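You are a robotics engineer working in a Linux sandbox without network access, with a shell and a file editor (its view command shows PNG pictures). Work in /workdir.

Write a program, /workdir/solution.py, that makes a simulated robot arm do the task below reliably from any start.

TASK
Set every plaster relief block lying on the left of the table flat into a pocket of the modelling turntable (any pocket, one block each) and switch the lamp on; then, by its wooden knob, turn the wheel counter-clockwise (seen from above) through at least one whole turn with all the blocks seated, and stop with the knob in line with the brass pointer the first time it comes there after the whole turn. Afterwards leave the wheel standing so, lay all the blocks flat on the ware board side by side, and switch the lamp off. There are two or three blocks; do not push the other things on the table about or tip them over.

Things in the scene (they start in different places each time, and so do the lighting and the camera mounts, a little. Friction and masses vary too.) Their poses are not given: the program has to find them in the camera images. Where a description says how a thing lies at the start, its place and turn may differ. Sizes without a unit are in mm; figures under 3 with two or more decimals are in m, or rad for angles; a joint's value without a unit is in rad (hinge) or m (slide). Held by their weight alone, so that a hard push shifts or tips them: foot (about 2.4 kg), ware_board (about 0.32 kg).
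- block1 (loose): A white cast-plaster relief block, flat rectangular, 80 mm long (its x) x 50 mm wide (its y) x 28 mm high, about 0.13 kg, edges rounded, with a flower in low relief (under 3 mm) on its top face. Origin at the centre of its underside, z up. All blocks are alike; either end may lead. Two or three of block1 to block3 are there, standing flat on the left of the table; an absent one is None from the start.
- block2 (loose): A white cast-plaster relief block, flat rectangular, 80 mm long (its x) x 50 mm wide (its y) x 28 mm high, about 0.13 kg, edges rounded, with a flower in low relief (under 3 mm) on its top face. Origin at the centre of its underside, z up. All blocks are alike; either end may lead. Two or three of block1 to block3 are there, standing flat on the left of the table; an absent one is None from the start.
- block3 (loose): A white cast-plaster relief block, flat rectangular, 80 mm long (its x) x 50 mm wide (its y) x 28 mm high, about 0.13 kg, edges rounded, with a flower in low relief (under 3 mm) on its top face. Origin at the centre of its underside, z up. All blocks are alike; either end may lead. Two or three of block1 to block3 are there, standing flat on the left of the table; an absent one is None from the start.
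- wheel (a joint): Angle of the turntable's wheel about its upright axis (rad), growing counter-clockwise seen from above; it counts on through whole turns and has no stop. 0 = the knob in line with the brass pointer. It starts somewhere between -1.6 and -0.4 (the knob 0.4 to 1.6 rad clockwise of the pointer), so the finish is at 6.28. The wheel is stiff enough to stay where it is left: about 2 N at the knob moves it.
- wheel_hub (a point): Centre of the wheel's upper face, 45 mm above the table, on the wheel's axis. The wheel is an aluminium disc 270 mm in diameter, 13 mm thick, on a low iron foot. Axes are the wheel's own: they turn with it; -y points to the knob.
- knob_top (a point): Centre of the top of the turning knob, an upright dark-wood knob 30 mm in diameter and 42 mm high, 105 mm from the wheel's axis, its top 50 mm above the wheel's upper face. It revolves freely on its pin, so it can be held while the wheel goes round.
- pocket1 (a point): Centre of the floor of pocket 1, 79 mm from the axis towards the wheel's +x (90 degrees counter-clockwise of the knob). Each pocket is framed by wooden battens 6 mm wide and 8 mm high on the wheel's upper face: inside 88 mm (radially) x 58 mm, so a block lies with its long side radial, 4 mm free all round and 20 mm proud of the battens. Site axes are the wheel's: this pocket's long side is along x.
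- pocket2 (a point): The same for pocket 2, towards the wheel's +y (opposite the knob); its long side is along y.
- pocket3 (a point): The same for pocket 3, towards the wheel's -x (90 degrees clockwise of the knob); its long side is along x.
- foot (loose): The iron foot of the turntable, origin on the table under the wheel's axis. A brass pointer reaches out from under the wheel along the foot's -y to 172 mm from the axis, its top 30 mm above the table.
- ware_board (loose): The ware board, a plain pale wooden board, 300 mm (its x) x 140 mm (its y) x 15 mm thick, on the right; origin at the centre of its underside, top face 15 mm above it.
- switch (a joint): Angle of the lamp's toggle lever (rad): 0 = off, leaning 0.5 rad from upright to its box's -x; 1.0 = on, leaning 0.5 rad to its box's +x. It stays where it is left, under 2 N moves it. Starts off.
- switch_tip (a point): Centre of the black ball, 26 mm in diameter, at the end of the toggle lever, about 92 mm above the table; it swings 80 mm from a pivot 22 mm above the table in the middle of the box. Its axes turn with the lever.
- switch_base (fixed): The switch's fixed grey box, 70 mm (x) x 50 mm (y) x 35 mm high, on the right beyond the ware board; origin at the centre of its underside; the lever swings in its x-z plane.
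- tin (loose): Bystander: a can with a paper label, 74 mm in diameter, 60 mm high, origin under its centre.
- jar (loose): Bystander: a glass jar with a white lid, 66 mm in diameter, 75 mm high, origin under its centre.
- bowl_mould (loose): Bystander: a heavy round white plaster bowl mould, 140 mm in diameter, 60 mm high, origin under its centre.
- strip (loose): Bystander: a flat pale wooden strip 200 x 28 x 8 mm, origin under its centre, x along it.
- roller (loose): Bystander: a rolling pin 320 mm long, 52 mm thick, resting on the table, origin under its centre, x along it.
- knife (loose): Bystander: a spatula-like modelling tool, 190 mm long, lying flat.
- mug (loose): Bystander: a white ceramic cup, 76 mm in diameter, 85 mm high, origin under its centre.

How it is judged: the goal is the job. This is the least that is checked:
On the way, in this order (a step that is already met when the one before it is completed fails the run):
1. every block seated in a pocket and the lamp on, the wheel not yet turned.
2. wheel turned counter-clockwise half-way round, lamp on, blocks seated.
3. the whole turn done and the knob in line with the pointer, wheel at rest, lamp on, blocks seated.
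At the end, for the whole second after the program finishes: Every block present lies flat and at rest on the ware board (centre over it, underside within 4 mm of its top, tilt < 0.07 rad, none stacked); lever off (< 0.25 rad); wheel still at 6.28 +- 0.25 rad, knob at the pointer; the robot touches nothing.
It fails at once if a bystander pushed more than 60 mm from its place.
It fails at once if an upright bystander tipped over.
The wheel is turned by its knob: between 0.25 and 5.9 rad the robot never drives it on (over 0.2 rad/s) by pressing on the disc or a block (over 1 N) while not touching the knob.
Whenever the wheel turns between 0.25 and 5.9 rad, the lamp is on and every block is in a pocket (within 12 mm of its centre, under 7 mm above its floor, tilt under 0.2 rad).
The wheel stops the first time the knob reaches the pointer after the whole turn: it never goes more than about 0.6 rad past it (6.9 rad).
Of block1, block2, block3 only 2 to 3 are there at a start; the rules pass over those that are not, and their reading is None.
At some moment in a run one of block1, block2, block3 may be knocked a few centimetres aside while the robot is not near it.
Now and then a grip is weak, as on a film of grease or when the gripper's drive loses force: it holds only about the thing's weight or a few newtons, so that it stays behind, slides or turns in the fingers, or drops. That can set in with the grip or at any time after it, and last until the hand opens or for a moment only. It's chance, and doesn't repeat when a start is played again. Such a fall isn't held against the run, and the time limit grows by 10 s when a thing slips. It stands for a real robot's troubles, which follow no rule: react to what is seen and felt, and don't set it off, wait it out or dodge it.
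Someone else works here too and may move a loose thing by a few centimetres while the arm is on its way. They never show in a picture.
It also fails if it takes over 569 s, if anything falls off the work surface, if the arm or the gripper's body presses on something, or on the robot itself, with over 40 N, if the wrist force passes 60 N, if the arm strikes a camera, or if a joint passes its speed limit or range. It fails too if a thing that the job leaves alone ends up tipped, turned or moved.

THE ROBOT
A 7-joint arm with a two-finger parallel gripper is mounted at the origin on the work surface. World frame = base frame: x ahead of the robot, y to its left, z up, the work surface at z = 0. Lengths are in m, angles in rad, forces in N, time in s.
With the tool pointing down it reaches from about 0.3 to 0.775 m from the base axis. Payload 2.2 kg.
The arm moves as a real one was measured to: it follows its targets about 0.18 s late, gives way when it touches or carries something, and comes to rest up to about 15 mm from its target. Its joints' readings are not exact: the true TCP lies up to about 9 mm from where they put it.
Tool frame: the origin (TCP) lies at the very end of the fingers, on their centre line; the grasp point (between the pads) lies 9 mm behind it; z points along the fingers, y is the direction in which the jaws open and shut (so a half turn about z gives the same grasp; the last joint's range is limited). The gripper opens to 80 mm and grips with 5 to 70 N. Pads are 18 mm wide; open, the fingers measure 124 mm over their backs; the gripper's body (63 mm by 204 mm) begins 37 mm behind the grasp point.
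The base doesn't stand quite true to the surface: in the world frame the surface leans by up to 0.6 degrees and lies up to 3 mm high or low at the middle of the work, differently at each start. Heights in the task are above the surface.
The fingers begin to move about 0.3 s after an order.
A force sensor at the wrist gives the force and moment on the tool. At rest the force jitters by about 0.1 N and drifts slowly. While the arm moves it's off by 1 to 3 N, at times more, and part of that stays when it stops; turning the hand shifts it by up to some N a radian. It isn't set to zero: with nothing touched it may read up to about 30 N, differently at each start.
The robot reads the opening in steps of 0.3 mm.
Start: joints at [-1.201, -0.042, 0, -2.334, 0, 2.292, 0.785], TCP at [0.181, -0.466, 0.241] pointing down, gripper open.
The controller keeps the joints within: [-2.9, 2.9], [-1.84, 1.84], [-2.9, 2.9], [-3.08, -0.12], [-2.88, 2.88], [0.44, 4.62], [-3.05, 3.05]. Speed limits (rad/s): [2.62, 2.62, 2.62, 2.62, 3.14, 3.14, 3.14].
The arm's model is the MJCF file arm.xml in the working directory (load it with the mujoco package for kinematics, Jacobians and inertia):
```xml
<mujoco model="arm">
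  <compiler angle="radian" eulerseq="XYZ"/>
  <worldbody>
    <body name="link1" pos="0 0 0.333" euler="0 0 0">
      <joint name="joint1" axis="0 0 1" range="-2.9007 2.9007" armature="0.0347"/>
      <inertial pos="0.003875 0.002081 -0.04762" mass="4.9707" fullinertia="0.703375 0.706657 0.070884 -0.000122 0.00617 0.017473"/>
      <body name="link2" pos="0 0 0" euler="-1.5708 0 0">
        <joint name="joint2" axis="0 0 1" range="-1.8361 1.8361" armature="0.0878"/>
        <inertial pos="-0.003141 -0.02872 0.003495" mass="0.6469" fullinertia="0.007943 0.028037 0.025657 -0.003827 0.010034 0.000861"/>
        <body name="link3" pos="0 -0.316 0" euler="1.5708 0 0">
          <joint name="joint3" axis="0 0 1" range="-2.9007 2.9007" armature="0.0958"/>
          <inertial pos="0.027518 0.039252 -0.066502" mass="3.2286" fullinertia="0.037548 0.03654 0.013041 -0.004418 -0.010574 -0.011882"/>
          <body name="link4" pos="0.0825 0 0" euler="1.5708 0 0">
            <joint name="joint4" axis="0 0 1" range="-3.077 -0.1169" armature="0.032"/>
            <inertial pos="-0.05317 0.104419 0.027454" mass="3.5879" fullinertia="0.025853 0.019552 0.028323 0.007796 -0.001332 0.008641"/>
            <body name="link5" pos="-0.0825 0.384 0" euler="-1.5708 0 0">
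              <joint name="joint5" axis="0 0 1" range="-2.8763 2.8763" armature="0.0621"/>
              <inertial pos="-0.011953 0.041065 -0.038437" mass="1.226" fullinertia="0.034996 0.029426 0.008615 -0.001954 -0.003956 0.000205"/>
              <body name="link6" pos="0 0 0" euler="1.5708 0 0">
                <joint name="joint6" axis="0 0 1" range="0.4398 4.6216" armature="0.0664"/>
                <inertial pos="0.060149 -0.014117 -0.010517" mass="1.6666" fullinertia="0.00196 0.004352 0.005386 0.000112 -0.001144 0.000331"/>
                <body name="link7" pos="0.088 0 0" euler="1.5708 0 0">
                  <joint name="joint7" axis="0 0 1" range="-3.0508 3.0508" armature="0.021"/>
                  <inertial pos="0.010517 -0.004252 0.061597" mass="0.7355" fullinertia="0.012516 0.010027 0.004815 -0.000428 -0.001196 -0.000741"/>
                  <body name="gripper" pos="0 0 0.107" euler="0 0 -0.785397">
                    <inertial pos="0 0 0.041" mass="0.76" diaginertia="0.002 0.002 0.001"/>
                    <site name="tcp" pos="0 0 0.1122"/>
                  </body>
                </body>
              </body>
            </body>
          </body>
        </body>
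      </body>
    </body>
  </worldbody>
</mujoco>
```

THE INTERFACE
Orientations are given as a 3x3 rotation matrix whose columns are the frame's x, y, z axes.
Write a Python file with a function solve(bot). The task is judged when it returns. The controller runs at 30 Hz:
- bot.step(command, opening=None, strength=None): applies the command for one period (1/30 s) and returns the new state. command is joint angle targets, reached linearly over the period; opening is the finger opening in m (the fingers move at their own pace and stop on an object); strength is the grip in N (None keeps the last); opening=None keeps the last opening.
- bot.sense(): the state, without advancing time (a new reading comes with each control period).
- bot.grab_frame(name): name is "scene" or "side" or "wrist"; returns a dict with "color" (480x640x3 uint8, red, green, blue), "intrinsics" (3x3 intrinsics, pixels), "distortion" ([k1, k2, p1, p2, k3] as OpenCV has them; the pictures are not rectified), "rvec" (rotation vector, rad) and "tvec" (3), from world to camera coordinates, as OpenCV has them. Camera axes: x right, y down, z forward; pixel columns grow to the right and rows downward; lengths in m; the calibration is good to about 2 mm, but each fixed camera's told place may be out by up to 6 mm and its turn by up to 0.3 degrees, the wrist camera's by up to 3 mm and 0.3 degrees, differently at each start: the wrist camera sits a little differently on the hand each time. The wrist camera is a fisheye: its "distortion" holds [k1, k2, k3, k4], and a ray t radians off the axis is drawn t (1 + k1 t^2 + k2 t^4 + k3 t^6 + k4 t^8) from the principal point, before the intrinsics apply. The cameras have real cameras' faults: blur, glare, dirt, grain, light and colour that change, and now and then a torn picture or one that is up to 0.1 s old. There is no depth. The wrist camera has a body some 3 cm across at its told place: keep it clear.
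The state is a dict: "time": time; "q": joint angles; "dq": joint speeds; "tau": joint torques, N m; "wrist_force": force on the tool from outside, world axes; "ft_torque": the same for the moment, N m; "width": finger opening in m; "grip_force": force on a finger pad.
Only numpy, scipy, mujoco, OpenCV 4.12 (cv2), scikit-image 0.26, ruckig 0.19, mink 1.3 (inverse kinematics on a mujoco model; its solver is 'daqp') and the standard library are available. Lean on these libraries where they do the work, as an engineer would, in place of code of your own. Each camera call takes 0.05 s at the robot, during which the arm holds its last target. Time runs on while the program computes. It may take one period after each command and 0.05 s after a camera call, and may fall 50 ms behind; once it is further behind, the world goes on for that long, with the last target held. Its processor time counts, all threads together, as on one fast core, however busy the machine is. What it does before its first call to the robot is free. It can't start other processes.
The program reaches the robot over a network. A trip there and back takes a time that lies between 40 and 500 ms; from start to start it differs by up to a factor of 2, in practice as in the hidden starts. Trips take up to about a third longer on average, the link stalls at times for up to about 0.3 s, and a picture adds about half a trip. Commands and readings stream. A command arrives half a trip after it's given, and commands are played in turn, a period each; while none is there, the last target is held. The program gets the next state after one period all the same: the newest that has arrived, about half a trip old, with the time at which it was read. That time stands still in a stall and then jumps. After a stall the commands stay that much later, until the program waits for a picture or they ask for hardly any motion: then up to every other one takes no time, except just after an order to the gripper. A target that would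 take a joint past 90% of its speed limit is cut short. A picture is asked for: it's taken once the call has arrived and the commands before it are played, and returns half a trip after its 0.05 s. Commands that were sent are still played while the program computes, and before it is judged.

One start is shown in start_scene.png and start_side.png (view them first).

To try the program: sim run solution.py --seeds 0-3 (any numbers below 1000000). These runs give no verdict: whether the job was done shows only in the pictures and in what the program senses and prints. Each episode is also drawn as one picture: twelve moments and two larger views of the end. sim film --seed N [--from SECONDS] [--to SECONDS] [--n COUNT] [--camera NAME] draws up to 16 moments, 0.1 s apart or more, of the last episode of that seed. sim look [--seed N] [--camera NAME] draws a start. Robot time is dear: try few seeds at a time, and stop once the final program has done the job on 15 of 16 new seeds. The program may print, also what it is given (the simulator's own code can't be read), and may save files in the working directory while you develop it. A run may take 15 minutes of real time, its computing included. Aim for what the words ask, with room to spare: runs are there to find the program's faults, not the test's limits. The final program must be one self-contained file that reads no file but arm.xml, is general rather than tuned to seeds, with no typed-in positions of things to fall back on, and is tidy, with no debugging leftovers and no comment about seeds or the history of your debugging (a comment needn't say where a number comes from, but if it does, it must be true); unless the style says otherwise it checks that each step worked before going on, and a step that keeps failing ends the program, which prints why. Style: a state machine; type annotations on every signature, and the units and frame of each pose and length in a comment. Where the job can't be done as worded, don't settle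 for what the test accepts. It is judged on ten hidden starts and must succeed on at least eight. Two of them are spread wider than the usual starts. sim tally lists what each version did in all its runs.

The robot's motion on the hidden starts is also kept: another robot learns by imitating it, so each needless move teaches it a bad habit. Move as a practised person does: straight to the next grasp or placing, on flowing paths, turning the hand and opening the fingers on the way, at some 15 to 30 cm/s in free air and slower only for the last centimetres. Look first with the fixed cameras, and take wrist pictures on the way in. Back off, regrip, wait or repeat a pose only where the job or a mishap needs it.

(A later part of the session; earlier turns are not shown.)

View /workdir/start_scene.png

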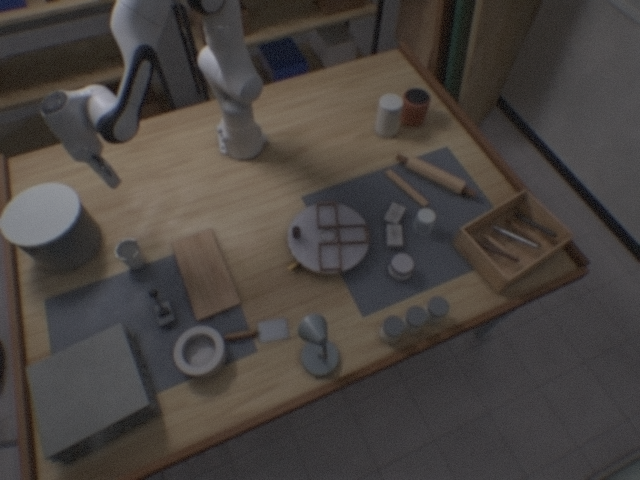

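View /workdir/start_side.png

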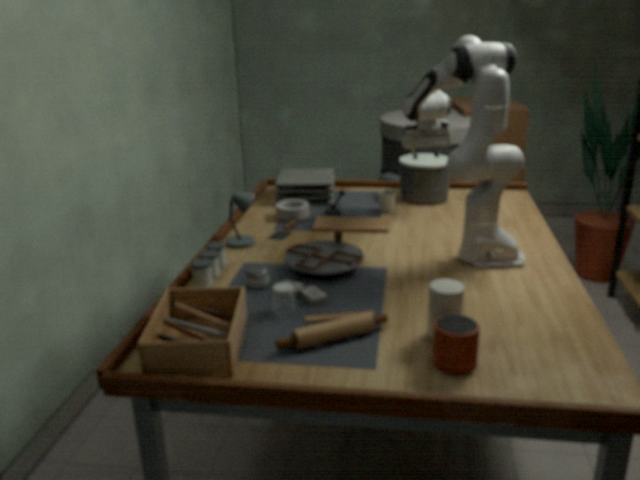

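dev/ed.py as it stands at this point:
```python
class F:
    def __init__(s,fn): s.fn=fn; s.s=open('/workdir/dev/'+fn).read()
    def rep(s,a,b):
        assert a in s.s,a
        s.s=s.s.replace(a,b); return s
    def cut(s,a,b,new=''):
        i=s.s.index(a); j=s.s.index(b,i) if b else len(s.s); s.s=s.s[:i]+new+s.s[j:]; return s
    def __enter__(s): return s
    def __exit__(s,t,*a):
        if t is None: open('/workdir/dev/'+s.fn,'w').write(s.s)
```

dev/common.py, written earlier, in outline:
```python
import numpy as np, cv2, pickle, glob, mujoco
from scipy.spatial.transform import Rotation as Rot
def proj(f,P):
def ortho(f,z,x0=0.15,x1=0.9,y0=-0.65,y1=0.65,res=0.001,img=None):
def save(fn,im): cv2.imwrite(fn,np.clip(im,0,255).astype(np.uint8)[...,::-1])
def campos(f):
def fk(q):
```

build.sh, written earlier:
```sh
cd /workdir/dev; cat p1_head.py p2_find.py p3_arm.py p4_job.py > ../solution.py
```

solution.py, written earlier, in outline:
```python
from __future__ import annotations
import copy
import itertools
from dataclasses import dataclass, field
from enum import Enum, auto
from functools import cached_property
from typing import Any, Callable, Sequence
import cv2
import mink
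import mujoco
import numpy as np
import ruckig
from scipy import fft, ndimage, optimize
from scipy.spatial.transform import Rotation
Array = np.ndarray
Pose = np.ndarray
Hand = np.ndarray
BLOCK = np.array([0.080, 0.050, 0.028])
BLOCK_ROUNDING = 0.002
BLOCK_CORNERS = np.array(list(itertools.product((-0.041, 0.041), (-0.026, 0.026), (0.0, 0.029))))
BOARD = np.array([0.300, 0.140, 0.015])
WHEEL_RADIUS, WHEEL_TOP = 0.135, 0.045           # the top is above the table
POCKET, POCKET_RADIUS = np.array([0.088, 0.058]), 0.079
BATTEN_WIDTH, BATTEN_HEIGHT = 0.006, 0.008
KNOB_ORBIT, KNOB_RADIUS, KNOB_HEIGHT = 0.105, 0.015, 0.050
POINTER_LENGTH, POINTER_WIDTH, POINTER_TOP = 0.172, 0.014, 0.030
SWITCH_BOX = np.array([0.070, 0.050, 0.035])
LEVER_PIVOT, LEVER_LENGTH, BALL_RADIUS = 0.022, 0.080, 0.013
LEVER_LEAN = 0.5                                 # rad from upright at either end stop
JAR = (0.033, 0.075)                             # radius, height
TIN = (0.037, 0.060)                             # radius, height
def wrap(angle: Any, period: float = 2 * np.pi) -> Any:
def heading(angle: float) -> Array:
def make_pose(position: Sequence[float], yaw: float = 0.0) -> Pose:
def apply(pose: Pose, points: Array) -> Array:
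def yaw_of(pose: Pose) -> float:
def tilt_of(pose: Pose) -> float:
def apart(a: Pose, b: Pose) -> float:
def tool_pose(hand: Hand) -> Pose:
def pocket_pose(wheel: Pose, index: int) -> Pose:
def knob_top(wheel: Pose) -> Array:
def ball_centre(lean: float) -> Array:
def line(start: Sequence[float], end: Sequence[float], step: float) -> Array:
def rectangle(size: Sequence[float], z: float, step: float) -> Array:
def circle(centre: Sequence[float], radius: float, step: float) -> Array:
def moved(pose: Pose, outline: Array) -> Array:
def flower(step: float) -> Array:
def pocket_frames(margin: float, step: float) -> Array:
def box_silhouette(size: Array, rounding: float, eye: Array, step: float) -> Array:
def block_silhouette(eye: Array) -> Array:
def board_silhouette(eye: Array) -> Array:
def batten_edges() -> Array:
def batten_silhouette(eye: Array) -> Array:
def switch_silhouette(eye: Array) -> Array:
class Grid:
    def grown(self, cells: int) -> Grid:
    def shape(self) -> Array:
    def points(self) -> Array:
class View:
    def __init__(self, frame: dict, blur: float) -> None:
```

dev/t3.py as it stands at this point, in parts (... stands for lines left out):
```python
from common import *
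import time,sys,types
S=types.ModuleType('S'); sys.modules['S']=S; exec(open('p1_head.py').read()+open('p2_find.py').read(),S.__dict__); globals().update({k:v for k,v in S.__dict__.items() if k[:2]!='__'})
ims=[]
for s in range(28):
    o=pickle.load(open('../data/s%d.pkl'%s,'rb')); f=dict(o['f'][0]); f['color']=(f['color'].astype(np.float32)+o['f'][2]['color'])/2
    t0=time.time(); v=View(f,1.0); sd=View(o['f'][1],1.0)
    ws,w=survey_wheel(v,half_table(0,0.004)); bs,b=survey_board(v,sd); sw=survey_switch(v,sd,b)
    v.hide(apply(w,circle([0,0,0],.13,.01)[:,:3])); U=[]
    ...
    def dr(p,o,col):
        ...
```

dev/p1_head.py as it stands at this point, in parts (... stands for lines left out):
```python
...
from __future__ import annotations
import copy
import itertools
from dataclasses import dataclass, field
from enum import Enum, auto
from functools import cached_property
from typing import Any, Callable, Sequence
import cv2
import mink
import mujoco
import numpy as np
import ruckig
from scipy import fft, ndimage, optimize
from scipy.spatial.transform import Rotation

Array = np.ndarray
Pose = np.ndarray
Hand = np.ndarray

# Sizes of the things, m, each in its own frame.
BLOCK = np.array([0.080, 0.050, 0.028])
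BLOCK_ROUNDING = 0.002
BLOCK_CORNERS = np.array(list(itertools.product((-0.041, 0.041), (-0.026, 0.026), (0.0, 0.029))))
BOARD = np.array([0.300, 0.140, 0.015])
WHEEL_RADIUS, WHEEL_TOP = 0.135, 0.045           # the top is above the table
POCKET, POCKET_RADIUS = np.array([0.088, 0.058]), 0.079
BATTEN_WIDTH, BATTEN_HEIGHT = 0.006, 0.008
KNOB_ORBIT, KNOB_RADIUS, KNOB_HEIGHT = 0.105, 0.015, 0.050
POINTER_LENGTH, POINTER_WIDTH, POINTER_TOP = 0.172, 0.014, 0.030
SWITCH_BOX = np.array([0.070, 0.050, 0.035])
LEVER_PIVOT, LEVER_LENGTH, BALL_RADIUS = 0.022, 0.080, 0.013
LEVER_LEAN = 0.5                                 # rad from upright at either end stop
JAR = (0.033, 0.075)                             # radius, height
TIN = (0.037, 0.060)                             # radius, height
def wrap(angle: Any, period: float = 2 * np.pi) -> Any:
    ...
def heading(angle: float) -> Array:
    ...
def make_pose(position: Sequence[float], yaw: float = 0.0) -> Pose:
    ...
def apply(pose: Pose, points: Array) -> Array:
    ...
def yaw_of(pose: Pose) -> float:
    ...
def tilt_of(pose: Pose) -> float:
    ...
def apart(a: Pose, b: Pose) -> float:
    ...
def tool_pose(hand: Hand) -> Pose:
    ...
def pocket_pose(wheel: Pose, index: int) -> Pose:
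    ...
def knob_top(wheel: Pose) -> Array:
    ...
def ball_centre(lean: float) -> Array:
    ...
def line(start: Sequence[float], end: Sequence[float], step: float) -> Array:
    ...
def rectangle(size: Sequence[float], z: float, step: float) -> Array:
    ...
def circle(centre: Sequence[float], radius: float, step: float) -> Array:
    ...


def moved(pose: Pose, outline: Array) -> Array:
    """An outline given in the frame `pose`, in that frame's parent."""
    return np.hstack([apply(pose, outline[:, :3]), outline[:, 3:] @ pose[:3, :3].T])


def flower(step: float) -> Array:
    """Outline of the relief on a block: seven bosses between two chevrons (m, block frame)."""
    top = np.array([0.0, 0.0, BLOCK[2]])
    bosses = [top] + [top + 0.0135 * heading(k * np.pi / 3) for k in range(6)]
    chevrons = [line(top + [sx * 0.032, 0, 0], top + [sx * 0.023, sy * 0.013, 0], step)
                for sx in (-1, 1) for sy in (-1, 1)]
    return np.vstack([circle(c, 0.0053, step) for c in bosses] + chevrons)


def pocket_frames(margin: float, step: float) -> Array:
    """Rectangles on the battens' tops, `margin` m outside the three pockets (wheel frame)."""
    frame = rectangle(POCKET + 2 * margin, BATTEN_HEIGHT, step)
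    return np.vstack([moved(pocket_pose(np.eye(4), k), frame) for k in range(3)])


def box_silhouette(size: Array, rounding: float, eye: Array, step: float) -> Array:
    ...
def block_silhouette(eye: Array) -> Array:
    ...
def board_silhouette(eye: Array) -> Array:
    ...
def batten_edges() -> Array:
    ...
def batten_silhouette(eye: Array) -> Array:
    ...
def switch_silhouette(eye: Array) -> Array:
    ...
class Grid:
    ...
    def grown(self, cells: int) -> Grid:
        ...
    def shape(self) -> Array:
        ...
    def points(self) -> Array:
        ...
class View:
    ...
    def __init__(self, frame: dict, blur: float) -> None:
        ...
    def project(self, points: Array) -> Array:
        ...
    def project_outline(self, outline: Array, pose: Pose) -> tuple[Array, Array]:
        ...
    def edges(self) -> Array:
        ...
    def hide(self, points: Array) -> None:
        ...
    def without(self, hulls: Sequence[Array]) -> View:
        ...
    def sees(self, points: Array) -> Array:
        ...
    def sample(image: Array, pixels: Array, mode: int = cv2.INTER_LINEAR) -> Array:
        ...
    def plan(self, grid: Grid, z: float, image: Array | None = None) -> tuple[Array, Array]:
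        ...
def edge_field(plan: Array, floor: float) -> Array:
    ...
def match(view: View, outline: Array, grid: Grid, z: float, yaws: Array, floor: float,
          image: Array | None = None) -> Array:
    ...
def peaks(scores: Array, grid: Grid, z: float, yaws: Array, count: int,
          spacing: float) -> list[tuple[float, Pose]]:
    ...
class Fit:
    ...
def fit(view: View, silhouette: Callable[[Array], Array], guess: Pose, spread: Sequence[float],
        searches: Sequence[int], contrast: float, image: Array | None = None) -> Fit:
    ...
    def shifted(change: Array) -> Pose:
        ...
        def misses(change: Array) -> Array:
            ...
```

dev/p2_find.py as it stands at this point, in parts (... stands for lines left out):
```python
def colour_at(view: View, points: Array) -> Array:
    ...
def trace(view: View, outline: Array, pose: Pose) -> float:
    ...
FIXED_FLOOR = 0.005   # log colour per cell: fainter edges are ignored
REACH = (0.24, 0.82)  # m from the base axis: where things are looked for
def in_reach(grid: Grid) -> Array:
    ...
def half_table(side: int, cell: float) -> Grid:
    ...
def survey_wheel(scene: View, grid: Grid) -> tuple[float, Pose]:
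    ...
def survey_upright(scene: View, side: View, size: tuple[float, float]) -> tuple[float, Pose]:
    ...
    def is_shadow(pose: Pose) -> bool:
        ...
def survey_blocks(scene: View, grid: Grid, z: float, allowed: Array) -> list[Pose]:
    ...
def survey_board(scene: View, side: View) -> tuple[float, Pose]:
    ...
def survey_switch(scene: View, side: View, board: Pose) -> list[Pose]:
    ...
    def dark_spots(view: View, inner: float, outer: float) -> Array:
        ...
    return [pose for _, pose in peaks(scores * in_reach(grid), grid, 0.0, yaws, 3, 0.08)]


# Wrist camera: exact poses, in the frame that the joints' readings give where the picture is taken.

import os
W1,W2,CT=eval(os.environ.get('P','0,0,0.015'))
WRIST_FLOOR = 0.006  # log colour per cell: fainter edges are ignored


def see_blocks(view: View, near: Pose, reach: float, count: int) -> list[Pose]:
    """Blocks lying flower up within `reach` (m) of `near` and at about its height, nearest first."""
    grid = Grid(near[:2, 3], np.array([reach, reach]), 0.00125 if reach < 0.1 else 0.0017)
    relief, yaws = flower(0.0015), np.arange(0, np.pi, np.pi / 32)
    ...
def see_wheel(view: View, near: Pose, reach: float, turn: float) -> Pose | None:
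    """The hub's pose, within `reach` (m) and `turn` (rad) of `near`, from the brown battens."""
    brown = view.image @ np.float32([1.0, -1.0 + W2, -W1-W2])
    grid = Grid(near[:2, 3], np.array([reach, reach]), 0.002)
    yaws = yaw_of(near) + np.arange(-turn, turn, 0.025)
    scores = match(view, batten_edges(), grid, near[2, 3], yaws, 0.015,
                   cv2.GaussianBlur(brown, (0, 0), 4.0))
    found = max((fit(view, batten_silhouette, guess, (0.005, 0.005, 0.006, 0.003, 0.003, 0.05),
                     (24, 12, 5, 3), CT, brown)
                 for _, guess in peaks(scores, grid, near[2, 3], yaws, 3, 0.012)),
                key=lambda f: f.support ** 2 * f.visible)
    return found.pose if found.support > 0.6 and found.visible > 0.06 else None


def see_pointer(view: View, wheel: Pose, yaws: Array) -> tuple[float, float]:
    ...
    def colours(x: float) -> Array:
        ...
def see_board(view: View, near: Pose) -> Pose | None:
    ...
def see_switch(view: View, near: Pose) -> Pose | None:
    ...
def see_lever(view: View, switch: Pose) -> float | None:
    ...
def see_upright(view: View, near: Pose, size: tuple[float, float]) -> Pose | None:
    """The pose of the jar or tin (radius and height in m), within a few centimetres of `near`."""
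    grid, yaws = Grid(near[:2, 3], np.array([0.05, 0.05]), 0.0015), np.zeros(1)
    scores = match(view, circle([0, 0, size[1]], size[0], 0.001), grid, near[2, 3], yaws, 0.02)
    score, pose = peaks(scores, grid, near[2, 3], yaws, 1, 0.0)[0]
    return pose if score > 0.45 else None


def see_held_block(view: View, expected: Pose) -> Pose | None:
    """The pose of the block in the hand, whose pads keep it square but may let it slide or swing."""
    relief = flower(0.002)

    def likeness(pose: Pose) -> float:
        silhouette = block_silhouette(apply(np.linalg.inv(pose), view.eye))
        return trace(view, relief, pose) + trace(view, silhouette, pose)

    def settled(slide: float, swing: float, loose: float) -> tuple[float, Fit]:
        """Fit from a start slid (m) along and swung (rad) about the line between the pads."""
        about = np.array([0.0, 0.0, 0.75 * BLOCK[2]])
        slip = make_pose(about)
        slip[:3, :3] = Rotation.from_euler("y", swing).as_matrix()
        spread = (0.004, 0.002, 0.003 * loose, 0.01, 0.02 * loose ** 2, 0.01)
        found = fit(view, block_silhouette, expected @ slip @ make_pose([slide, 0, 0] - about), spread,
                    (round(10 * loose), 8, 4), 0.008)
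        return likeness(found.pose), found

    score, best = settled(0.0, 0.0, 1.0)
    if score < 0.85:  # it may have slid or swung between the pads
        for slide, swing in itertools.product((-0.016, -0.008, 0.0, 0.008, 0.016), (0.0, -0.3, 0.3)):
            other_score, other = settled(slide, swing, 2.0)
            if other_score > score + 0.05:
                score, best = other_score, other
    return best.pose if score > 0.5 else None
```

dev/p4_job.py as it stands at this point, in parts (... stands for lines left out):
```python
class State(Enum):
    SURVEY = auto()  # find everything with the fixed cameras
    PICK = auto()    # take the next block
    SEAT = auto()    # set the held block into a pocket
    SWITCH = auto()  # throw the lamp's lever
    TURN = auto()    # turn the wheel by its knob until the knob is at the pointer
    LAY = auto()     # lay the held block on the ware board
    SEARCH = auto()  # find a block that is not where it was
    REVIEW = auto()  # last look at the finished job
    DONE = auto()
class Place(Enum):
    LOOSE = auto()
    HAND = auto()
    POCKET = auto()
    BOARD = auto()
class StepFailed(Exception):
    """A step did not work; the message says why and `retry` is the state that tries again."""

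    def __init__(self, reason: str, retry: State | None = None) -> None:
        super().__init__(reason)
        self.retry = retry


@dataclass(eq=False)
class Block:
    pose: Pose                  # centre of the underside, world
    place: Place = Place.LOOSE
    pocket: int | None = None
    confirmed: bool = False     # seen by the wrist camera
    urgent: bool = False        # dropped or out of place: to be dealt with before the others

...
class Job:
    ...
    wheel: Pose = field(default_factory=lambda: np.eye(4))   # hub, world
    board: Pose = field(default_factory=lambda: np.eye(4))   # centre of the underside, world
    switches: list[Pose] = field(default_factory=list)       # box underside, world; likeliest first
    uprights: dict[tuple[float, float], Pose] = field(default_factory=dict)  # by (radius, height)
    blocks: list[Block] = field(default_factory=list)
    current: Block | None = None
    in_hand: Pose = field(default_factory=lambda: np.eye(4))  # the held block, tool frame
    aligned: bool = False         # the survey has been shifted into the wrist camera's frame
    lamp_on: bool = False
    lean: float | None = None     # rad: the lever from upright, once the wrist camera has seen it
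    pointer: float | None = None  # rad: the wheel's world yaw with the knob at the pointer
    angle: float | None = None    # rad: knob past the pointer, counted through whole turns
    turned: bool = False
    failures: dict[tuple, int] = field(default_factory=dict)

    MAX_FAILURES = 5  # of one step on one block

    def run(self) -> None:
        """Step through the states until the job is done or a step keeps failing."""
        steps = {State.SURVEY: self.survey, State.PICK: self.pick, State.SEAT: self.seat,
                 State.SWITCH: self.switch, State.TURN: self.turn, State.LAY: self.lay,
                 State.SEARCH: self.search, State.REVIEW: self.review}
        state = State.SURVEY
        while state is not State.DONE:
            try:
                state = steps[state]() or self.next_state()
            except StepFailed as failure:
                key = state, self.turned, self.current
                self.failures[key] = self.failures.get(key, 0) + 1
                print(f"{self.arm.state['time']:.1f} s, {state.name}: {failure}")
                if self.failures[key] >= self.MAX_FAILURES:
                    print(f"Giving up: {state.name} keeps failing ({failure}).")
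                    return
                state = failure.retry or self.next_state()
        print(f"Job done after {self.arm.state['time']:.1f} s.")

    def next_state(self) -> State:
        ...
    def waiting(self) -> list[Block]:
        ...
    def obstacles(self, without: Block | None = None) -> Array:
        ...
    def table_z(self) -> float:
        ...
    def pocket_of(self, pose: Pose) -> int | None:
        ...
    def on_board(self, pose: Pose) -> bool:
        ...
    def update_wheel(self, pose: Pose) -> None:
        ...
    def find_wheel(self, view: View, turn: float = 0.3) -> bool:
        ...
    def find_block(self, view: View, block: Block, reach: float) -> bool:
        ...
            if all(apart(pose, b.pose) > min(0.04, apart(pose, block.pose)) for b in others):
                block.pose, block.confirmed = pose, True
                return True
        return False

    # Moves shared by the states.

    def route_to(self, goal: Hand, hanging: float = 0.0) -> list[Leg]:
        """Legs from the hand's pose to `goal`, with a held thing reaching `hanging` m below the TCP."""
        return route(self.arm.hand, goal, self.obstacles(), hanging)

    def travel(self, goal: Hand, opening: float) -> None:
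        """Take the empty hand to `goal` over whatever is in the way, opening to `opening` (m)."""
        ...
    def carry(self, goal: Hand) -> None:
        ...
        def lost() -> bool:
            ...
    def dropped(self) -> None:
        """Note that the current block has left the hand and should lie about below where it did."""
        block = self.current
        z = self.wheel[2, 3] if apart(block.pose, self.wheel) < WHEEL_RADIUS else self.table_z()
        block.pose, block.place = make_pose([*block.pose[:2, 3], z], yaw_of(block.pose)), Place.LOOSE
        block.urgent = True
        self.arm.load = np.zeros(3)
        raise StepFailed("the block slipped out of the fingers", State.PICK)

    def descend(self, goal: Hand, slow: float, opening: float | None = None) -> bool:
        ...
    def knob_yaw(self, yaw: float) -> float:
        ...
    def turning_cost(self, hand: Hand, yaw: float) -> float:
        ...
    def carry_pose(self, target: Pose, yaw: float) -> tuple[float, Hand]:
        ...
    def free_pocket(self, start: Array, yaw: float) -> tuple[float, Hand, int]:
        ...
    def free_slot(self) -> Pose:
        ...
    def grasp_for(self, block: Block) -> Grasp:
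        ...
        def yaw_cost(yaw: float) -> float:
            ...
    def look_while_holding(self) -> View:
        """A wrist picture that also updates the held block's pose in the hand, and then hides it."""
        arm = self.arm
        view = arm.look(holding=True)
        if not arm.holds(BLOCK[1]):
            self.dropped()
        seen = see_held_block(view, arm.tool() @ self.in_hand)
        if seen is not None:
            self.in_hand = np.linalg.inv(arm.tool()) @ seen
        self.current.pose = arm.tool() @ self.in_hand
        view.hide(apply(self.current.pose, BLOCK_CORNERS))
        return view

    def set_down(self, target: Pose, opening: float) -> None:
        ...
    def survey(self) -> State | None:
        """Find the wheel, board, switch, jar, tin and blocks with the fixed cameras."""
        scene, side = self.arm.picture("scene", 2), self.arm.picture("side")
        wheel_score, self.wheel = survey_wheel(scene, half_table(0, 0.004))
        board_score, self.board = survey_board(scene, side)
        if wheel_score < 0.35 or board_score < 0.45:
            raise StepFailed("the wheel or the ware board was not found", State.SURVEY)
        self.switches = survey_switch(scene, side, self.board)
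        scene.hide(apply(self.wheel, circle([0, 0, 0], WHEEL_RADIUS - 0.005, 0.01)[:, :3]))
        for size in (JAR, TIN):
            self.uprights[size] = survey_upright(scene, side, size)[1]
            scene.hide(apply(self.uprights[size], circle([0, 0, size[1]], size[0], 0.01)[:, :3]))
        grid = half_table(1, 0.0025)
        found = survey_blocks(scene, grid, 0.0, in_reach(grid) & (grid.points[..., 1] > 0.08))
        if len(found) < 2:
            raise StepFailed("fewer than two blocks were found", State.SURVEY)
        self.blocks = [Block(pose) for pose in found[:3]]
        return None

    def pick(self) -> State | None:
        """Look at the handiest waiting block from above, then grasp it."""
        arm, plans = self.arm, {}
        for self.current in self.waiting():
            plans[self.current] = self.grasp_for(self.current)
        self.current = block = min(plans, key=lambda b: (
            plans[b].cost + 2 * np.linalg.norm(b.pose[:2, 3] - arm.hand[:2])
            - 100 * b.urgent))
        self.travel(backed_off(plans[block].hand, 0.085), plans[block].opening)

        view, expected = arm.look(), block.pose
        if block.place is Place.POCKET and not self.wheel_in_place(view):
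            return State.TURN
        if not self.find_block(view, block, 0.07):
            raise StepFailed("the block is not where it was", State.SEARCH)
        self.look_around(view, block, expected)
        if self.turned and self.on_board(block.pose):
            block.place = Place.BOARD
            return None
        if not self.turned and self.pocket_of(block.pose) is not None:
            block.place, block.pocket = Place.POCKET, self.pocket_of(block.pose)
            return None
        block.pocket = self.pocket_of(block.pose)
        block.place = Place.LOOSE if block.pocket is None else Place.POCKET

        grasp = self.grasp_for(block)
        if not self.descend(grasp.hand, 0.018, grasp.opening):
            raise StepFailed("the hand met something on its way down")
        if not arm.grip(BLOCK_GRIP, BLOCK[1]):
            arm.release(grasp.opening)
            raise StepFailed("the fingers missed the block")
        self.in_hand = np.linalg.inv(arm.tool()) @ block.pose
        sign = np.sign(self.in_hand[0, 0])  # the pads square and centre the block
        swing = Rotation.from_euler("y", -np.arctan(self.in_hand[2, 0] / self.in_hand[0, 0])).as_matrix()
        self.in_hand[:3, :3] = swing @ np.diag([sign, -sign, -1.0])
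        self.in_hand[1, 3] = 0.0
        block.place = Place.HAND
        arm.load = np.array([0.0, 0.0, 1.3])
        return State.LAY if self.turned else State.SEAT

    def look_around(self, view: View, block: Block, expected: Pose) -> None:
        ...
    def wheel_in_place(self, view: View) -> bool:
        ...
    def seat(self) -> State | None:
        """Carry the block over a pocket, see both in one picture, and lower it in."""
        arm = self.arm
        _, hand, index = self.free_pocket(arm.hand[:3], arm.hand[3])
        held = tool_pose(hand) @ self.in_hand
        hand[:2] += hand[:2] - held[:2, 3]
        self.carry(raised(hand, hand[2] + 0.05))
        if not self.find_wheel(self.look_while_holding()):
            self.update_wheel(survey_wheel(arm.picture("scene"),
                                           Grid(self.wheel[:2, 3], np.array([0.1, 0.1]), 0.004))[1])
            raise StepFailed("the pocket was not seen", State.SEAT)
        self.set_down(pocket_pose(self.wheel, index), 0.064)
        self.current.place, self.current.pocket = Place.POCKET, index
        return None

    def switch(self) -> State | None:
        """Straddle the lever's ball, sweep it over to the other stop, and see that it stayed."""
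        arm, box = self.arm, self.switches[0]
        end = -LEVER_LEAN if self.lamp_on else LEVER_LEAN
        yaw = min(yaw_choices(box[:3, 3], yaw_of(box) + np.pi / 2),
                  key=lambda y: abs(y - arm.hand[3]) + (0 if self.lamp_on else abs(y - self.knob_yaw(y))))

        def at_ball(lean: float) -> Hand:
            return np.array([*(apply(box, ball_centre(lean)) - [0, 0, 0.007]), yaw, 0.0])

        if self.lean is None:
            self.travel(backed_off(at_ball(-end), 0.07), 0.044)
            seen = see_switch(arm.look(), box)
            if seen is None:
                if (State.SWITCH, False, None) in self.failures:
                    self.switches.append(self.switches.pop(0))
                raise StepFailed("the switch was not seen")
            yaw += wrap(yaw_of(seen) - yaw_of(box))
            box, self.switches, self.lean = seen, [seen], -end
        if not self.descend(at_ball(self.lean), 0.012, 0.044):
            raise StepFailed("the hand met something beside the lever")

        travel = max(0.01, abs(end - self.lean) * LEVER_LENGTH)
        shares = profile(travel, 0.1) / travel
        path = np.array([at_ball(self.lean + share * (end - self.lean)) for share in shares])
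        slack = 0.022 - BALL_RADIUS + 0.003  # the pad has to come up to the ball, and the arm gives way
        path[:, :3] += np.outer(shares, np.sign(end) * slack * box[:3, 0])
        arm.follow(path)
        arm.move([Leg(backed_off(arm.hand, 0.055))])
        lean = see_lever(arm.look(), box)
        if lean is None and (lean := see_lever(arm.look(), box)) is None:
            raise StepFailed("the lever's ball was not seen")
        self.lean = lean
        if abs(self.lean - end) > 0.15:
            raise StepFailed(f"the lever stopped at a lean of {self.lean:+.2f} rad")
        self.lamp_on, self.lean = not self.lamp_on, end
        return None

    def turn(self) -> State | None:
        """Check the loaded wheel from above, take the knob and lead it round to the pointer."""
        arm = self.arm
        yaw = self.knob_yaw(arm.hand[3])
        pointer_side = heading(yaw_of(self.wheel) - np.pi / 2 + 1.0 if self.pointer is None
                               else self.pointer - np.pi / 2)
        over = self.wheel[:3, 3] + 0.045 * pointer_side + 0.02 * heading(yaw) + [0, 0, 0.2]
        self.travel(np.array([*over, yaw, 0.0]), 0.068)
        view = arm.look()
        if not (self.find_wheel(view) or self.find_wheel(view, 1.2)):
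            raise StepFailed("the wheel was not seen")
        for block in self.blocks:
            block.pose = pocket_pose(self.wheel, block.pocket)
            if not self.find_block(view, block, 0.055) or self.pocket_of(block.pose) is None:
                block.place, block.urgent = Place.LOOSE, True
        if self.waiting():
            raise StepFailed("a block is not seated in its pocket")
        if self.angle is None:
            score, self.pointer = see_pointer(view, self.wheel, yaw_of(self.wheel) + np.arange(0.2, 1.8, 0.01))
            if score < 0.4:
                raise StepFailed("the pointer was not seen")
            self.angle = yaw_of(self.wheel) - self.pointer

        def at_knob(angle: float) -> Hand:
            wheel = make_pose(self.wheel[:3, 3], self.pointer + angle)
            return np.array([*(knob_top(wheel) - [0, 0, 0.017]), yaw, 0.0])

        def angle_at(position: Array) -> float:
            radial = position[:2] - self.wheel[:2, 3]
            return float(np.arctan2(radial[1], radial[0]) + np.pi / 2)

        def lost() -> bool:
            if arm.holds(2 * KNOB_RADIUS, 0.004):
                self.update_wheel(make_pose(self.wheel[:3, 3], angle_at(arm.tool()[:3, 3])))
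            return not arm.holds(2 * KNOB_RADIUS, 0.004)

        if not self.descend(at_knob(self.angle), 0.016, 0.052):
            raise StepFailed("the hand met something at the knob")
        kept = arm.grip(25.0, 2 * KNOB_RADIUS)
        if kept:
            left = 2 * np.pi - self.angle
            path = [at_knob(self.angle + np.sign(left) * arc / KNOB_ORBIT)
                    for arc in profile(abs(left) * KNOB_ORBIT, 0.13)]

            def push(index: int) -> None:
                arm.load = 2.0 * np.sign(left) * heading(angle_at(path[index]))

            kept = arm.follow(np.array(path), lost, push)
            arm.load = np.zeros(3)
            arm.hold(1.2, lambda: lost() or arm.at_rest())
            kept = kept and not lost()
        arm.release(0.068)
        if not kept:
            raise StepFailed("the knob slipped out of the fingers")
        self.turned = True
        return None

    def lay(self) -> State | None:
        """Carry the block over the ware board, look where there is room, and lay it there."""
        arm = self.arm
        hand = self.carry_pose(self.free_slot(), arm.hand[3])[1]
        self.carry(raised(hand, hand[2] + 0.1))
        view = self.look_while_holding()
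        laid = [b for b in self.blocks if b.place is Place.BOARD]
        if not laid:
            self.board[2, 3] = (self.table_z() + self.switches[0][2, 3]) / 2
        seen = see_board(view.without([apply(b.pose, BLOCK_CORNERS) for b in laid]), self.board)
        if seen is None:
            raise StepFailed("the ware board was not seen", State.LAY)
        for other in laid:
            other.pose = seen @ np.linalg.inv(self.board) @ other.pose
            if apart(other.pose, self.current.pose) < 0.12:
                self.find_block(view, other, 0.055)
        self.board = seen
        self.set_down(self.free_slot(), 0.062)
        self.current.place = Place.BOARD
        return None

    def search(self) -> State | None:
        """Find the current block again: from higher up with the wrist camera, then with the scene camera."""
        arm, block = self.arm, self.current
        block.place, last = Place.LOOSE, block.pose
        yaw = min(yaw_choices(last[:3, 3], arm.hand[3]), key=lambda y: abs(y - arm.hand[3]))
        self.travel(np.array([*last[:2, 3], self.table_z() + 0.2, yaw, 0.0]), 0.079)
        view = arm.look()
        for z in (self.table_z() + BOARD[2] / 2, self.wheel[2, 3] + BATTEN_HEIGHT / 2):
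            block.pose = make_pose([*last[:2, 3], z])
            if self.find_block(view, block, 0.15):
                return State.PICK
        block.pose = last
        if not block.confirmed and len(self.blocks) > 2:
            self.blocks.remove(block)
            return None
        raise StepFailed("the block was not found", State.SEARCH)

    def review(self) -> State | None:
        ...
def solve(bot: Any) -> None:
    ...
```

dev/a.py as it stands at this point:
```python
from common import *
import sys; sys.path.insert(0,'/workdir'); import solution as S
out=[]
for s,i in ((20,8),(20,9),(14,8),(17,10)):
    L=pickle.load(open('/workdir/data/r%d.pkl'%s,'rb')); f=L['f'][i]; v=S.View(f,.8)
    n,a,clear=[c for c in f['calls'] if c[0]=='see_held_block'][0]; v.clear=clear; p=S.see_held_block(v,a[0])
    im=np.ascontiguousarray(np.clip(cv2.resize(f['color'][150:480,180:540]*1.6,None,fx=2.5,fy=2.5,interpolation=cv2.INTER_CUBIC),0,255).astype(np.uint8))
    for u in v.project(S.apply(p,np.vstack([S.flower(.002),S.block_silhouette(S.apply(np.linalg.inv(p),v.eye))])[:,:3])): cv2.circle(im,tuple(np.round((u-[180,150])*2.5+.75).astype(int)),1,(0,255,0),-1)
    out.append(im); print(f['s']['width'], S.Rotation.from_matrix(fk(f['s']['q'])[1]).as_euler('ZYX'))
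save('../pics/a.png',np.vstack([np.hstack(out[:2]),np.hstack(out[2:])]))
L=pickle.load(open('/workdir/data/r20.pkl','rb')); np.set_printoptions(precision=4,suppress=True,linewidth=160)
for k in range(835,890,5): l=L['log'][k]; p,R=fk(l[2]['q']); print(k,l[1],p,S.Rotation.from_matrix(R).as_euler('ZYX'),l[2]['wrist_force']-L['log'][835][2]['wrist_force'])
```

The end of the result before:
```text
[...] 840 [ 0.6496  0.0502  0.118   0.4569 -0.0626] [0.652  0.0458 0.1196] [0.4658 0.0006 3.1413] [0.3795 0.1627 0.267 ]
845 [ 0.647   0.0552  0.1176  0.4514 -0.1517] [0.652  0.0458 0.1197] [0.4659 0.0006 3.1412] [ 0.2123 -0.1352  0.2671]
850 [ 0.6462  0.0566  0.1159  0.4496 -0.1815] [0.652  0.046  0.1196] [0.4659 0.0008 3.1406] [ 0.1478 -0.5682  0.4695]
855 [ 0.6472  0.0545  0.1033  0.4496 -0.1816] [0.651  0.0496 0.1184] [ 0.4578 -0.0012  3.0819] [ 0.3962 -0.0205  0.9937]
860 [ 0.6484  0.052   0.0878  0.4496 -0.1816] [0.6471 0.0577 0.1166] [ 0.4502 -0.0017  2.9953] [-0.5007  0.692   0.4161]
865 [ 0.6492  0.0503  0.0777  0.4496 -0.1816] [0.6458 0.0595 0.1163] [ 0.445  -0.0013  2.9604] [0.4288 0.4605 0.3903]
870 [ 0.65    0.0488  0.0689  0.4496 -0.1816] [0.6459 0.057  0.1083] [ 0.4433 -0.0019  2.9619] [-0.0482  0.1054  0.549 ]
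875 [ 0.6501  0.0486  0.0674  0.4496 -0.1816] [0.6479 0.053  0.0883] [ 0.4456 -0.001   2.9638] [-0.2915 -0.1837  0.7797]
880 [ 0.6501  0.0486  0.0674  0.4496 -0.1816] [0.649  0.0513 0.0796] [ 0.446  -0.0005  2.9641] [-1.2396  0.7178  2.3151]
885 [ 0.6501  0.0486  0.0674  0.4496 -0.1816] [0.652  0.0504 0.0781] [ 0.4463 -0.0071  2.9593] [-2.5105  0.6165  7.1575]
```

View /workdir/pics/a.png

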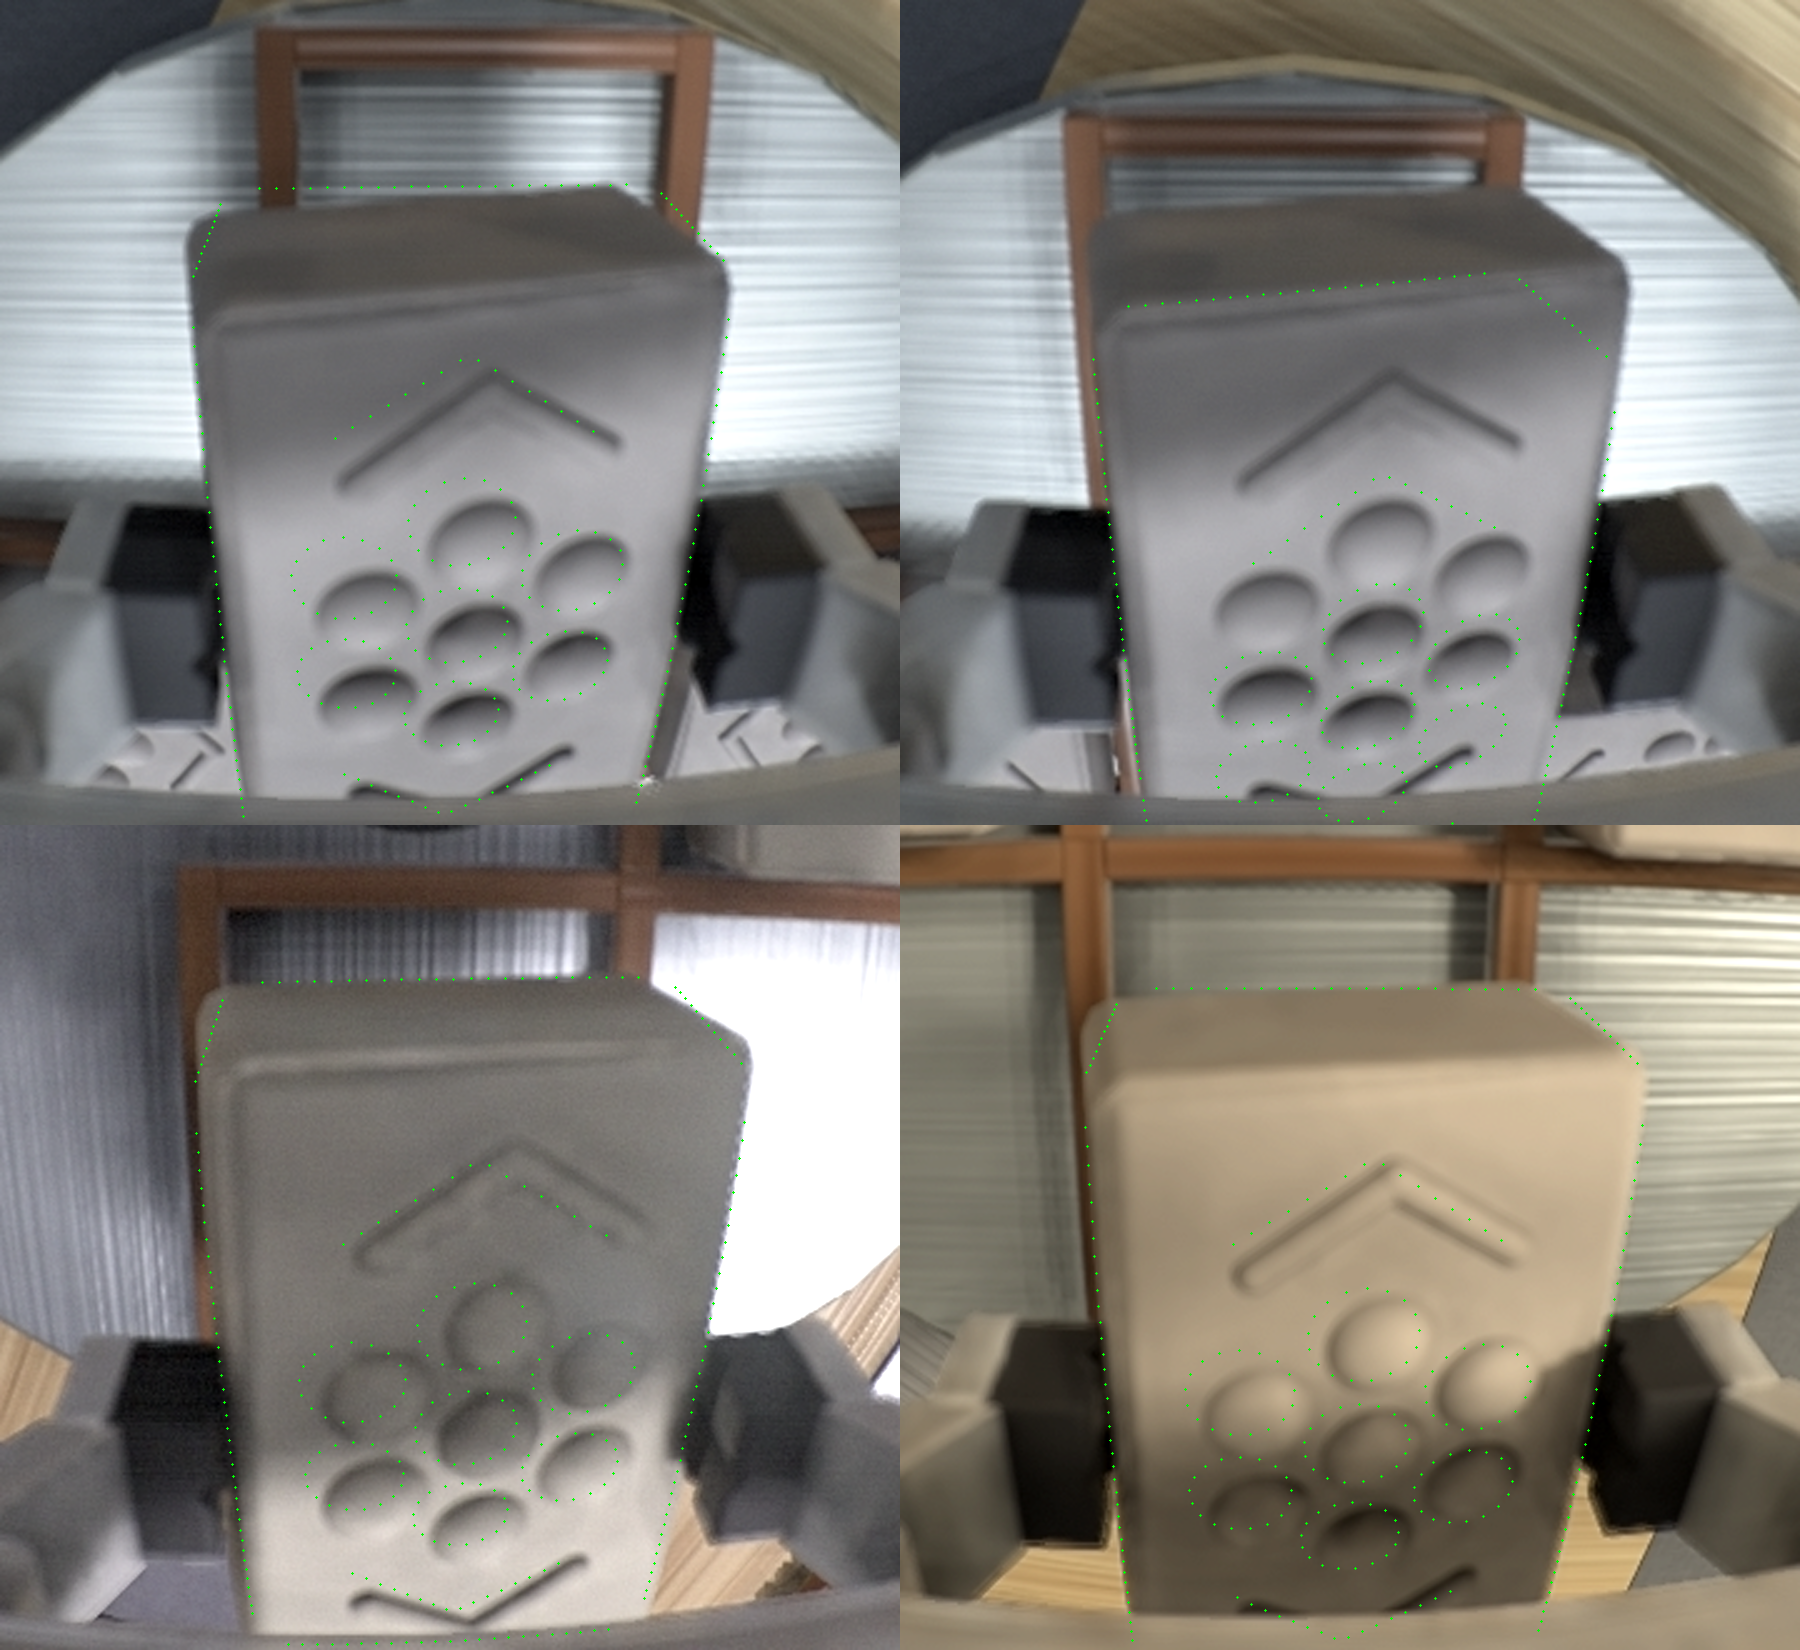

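```bash
cd /workdir/dev; python - <<'E'
from ed import F
with F('p1_head.py') as f:
    f.cut("def flower(","def pocket_frames",'''def bosses(step: float) -> Array:
    """Outline of the seven round bosses of the flower on a block (m, block frame)."""
    centres = [np.zeros(3)] + [0.0135 * heading(k * np.pi / 3) for k in range(6)]
    return np.vstack([circle(c + [0, 0, BLOCK[2]], 0.0053, step) for c in centres])


def chevrons(step: float) -> Array:
    """Outline of the chevrons at either end of the flower (m, block frame)."""
    return np.vstack([line((sx * 0.032, 0, BLOCK[2]), (sx * 0.023, sy * 0.013, BLOCK[2]), step)
                      for sx in (-1, 1) for sy in (-1, 1)])


''').rep("# Sizes of the things","# Sizes of the things")
    f.rep("def pocket_frames",'''def flower(step: float) -> Array:
    """Outline of the whole relief; the chevrons count double, as the bosses also match one boss off."""
    return np.vstack([bosses(step), chevrons(step / 2)])


def pocket_frames''')
with F('p2_find.py') as f:
    f.rep("view.image @ np.float32([1.0, -1.0 + W2, -W1-W2])","view.image[..., 0] - view.image[..., 1]").rep("CT, brown","0.008, brown").cut("import os","WRIST_FLOOR = 0.006").rep("found.support > 0.6 and found.visible > 0.06","found.support > 0.52 and found.visible > 0.06")
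    f.cut("def see_held_block",None,'''def see_held_block(view: View, expected: Pose, askew: float) -> Pose | None:
    """The pose of the block in the hand, which may have slid or swung between the pads.

    `askew` (rad) is how unsure its lean towards one pad is.
    """
    relief = flower(0.002)

    def settled(slide: float, swing: float, loose: float) -> tuple[float, Pose]:
        """Likeness and pose of a fit started slid (m) along, and swung (rad) about, the pads' line."""
        about = np.array([0.0, 0.0, 0.75 * BLOCK[2]])
        slip = make_pose(about)
        slip[:3, :3] = Rotation.from_euler("y", swing).as_matrix()
        spread = (0.004, 0.002, 0.003 * loose, askew, 0.02 * loose ** 2, 0.01)
        pose = fit(view, block_silhouette, expected @ slip @ make_pose([slide, 0, 0] - about), spread,
                   (round(14 * loose), 10, 4), 0.008).pose
        silhouette = block_silhouette(apply(np.linalg.inv(pose), view.eye))
        return trace(view, relief, pose) + trace(view, silhouette, pose), pose

    score, pose = settled(0.0, 0.0, 1.0)
    if score < 0.95:
        others = [settled(slide, swing, 1.0 + (swing != 0)) for slide, swing in
                  itertools.product((0.0, -0.007, 0.007, -0.014, 0.014), (0.0, -0.3, 0.3, -0.6, 0.6))]
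        score, pose = max([(score + 0.1, pose), *others], key=lambda found: found[0])
    return pose if score > 0.6 else None

''')
with F('p4_job.py') as f:
    f.rep("see_held_block(view, arm.tool() @ self.in_hand)","see_held_block(view, arm.tool() @ self.in_hand, 0.01 + 0.5 * abs(self.askew))")
    f.rep("    aligned: bool","    askew: float = 0.0            # rad that block leaned towards one pad when it was taken\n    aligned: bool")
    f.cut("        self.in_hand = np.linalg.inv(arm.tool()) @ block.pose","        arm.load = np.array([0.0, 0.0, 1.3])",'''        flat = make_pose(block.pose[:3, 3], yaw_of(block.pose))
        held = np.linalg.inv(arm.tool()) @ (flat if tilt_of(block.pose) < 0.07 else block.pose)
        held[:3, :3] = make_pose(np.zeros(3), -wrap(yaw_of(held), np.pi))[:3, :3] @ held[:3, :3]
        held[1, 3] = -0.75 * BLOCK[2] * held[1, 2]  # the pads square and centre the block
        self.in_hand, self.askew, block.place = held, float(held[1, 2]), Place.HAND
''')
    f.rep('''@dataclass(eq=False)
class Block''','''class NotSeen(StepFailed):
    """A wrist picture did not show what it should; the next one is taken from elsewhere."""


@dataclass(eq=False)
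class Block''')
    f.rep("    failures: dict","    unseen: int = 0               # wrist pictures in a row that did not show what they should\n    failures: dict")
    f.rep("                state = steps[state]() or self.next_state()\n","                state, self.unseen = steps[state]() or self.next_state(), 0\n")
    f.rep("                key = state,","                self.unseen = self.unseen + 1 if isinstance(failure, NotSeen) else 0\n                key = state,")
    f.rep('''    def route_to(self''','''    def vantage(self, hand: Hand) -> Hand:
        """`hand`, or after pictures that showed too little, a new place near it: out of the glare."""
        if not self.unseen:
            return hand
        return hand + [*(0.035 * heading(hand[3] + np.pi + 2.2 * (self.unseen - 1)) + [0, 0, 0.02]), 0, 0]

    def route_to(self''')
    f.rep("self.travel(backed_off(plans[block].hand, 0.085),","self.travel(self.vantage(backed_off(plans[block].hand, 0.085)),")
    f.rep("self.carry(raised(hand, hand[2] + 0.05))","self.carry(self.vantage(raised(hand, hand[2] + 0.05)))").rep("self.carry(raised(hand, hand[2] + 0.1))","self.carry(self.vantage(raised(hand, hand[2] + 0.1)))")
    f.rep("self.travel(backed_off(at_ball(-end), 0.07),","self.travel(self.vantage(backed_off(at_ball(-end), 0.07)),").rep("self.travel(np.array([*over, yaw, 0.0]),","self.travel(self.vantage(np.array([*over, yaw, 0.0])),").rep("self.travel(np.array([*last[:2, 3], self.table_z() + 0.2, yaw, 0.0]),","self.travel(self.vantage(np.array([*last[:2, 3], self.table_z() + 0.2, yaw, 0.0])),")
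    for m in ("the pocket was not seen","the switch was not seen","the wheel was not seen","the pointer was not seen","the ware board was not seen","the block was not found"): f.rep('StepFailed("'+m,'NotSeen("'+m)
    f.cut('            self.update_wheel(survey_wheel(arm.picture','            raise NotSeen("the pocket')
E
sh build.sh; cat > a.py <<'E'
from common import *
import sys; sys.path.insert(0,'/workdir'); import solution as S
np.set_printoptions(precision=4,suppress=True)
ot=S.trace; T=[]
def tr(*a): x=ot(*a); T.append(round(x,2)); return x
S.trace=tr
for s,i,roll in ((20,8,-.2),(14,8,None),(17,10,None),(13,4,0),(7,6,0)):
    L=pickle.load(open('/workdir/data/r%d.pkl'%s,'rb')); f=L['f'][i]; v=S.View(f,.8)
    n,a,clear=[c for c in f['calls'] if c[0]=='see_held_block'][0]; v.clear=clear
    r=[l[1][4] for l in L['log'][:f['k']] if l[4]==0.0][-1]; p,R=fk(f['s']['q']); tool=np.eye(4); tool[:3,:3]=R; tool[:3,3]=p
    h=np.linalg.inv(tool)@a[0]; h[:3,:3]=S.Rotation.from_euler('x',-r).as_matrix()@h[:3,:3]; h[1,3]=-.021*h[1,2]
    for off in (0,.004,-.008,.0135,-.0135):
        T.clear(); x=S.see_held_block(v,tool@h@S.make_pose([off,0,0]),.01+.5*abs(r)); y=np.linalg.inv(tool)@x
        print(s,i,r,off,y[:3,3],y[:2,2],T[:2],len(T),max(np.array(T).reshape(-1,2).sum(1)).round(2))
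E
python a.py
```

```text
20 8 -0.2 0 [-0.0034 -0.0044  0.0177] [0.001  0.2228] [0.23, 0.58] 52 1.42
20 8 -0.2 0.004 [-0.0034 -0.0044  0.0177] [-0.0004  0.2211] [0.14, 0.57] 52 1.43
20 8 -0.2 -0.008 [-0.0032 -0.0042  0.0172] [0.0094 0.1825] [0.28, 0.64] 52 1.41
20 8 -0.2 0.0135 [-0.003  -0.0042  0.0169] [0.0107 0.1667] [0.23, 0.6] 52 1.35
20 8 -0.2 -0.0135 [-0.0139 -0.0041  0.0173] [0.0046 0.2025] [0.42, 0.72] 2 1.14
14 8 -0.2 0 [ 0.0021 -0.0036  0.0161] [0.0164 0.1558] [0.43, 0.67] 2 1.1
14 8 -0.2 0.004 [ 0.0033 -0.0042  0.0188] [-0.1169  0.1495] [0.13, 0.32] 52 0.85
14 8 -0.2 -0.008 [ 0.0021 -0.0037  0.0162] [0.0151 0.1588] [0.18, 0.57] 52 1.12
14 8 -0.2 0.0135 [ 0.0021 -0.0037  0.0162] [0.0145 0.1597] [0.23, 0.67] 52 1.13
14 8 -0.2 -0.0135 [ 0.0021 -0.0036  0.016 ] [0.0176 0.1535] [0.16, 0.57] 52 1.1
17 10 -0.2 0 [ 0.0019 -0.004   0.014 ] [0.0006 0.108 ] [0.4, 0.7] 2 1.1
17 10 -0.2 0.004 [ 0.0019 -0.0046  0.0142] [-0.0136  0.1731] [0.15, 0.57] 52 1.19
17 10 -0.2 -0.008 [ 0.0018 -0.0046  0.014 ] [-0.0001  0.1629] [-0.01, 0.75] 52 1.2
17 10 -0.2 0.0135 [ 0.0018 -0.0046  0.014 ] [0.0001 0.1629] [0.11, 0.72] 52 1.2
17 10 -0.2 -0.0135 [ 0.0017 -0.0046  0.0139] [0.0038 0.1622] [0.29, 0.55] 52 1.19
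13 4 0.0 0 [0.0002 0.0001 0.0156] [ 0.0014 -0.0006] [0.39, 0.77] 2 1.16
13 4 0.0 0.004 [-0.0004  0.0008  0.0174] [0.0028 0.0013] [0.53, 0.83] 2 1.36
13 4 0.0 -0.008 [-0.0002  0.0008  0.0174] [-0.0076  0.0012] [0.08, 0.55] 52 1.37
13 4 0.0 0.0135 [-0.001   0.0008  0.017 ] [0.0569 0.001 ] [0.3, 0.6] 52 1.28
13 4 0.0 -0.0135 [-0.0002  0.0008  0.0176] [-0.017   0.0017] [0.18, 0.58] 52 1.34
7 6 0.0 0 [ 0.0217 -0.001   0.0125] [-0.0369  0.0002] [0.59, 0.71] 2 1.3
7 6 0.0 0.004 [ 0.0216 -0.0011  0.0121] [-0.0168 -0.0009] [0.27, 0.63] 52 1.27
7 6 0.0 -0.008 [ 0.0217 -0.0011  0.0124] [-0.0338 -0.0001] [-0.11, 0.62] 52 1.3
7 6 0.0 0.0135 [ 0.0217 -0.001   0.0125] [-0.037   0.0002] [0.22, 0.43] 52 1.3
7 6 0.0 -0.0135 [ 0.0217 -0.001   0.0125] [-0.0368  0.0002] [0.27, 0.52] 52 1.3
```

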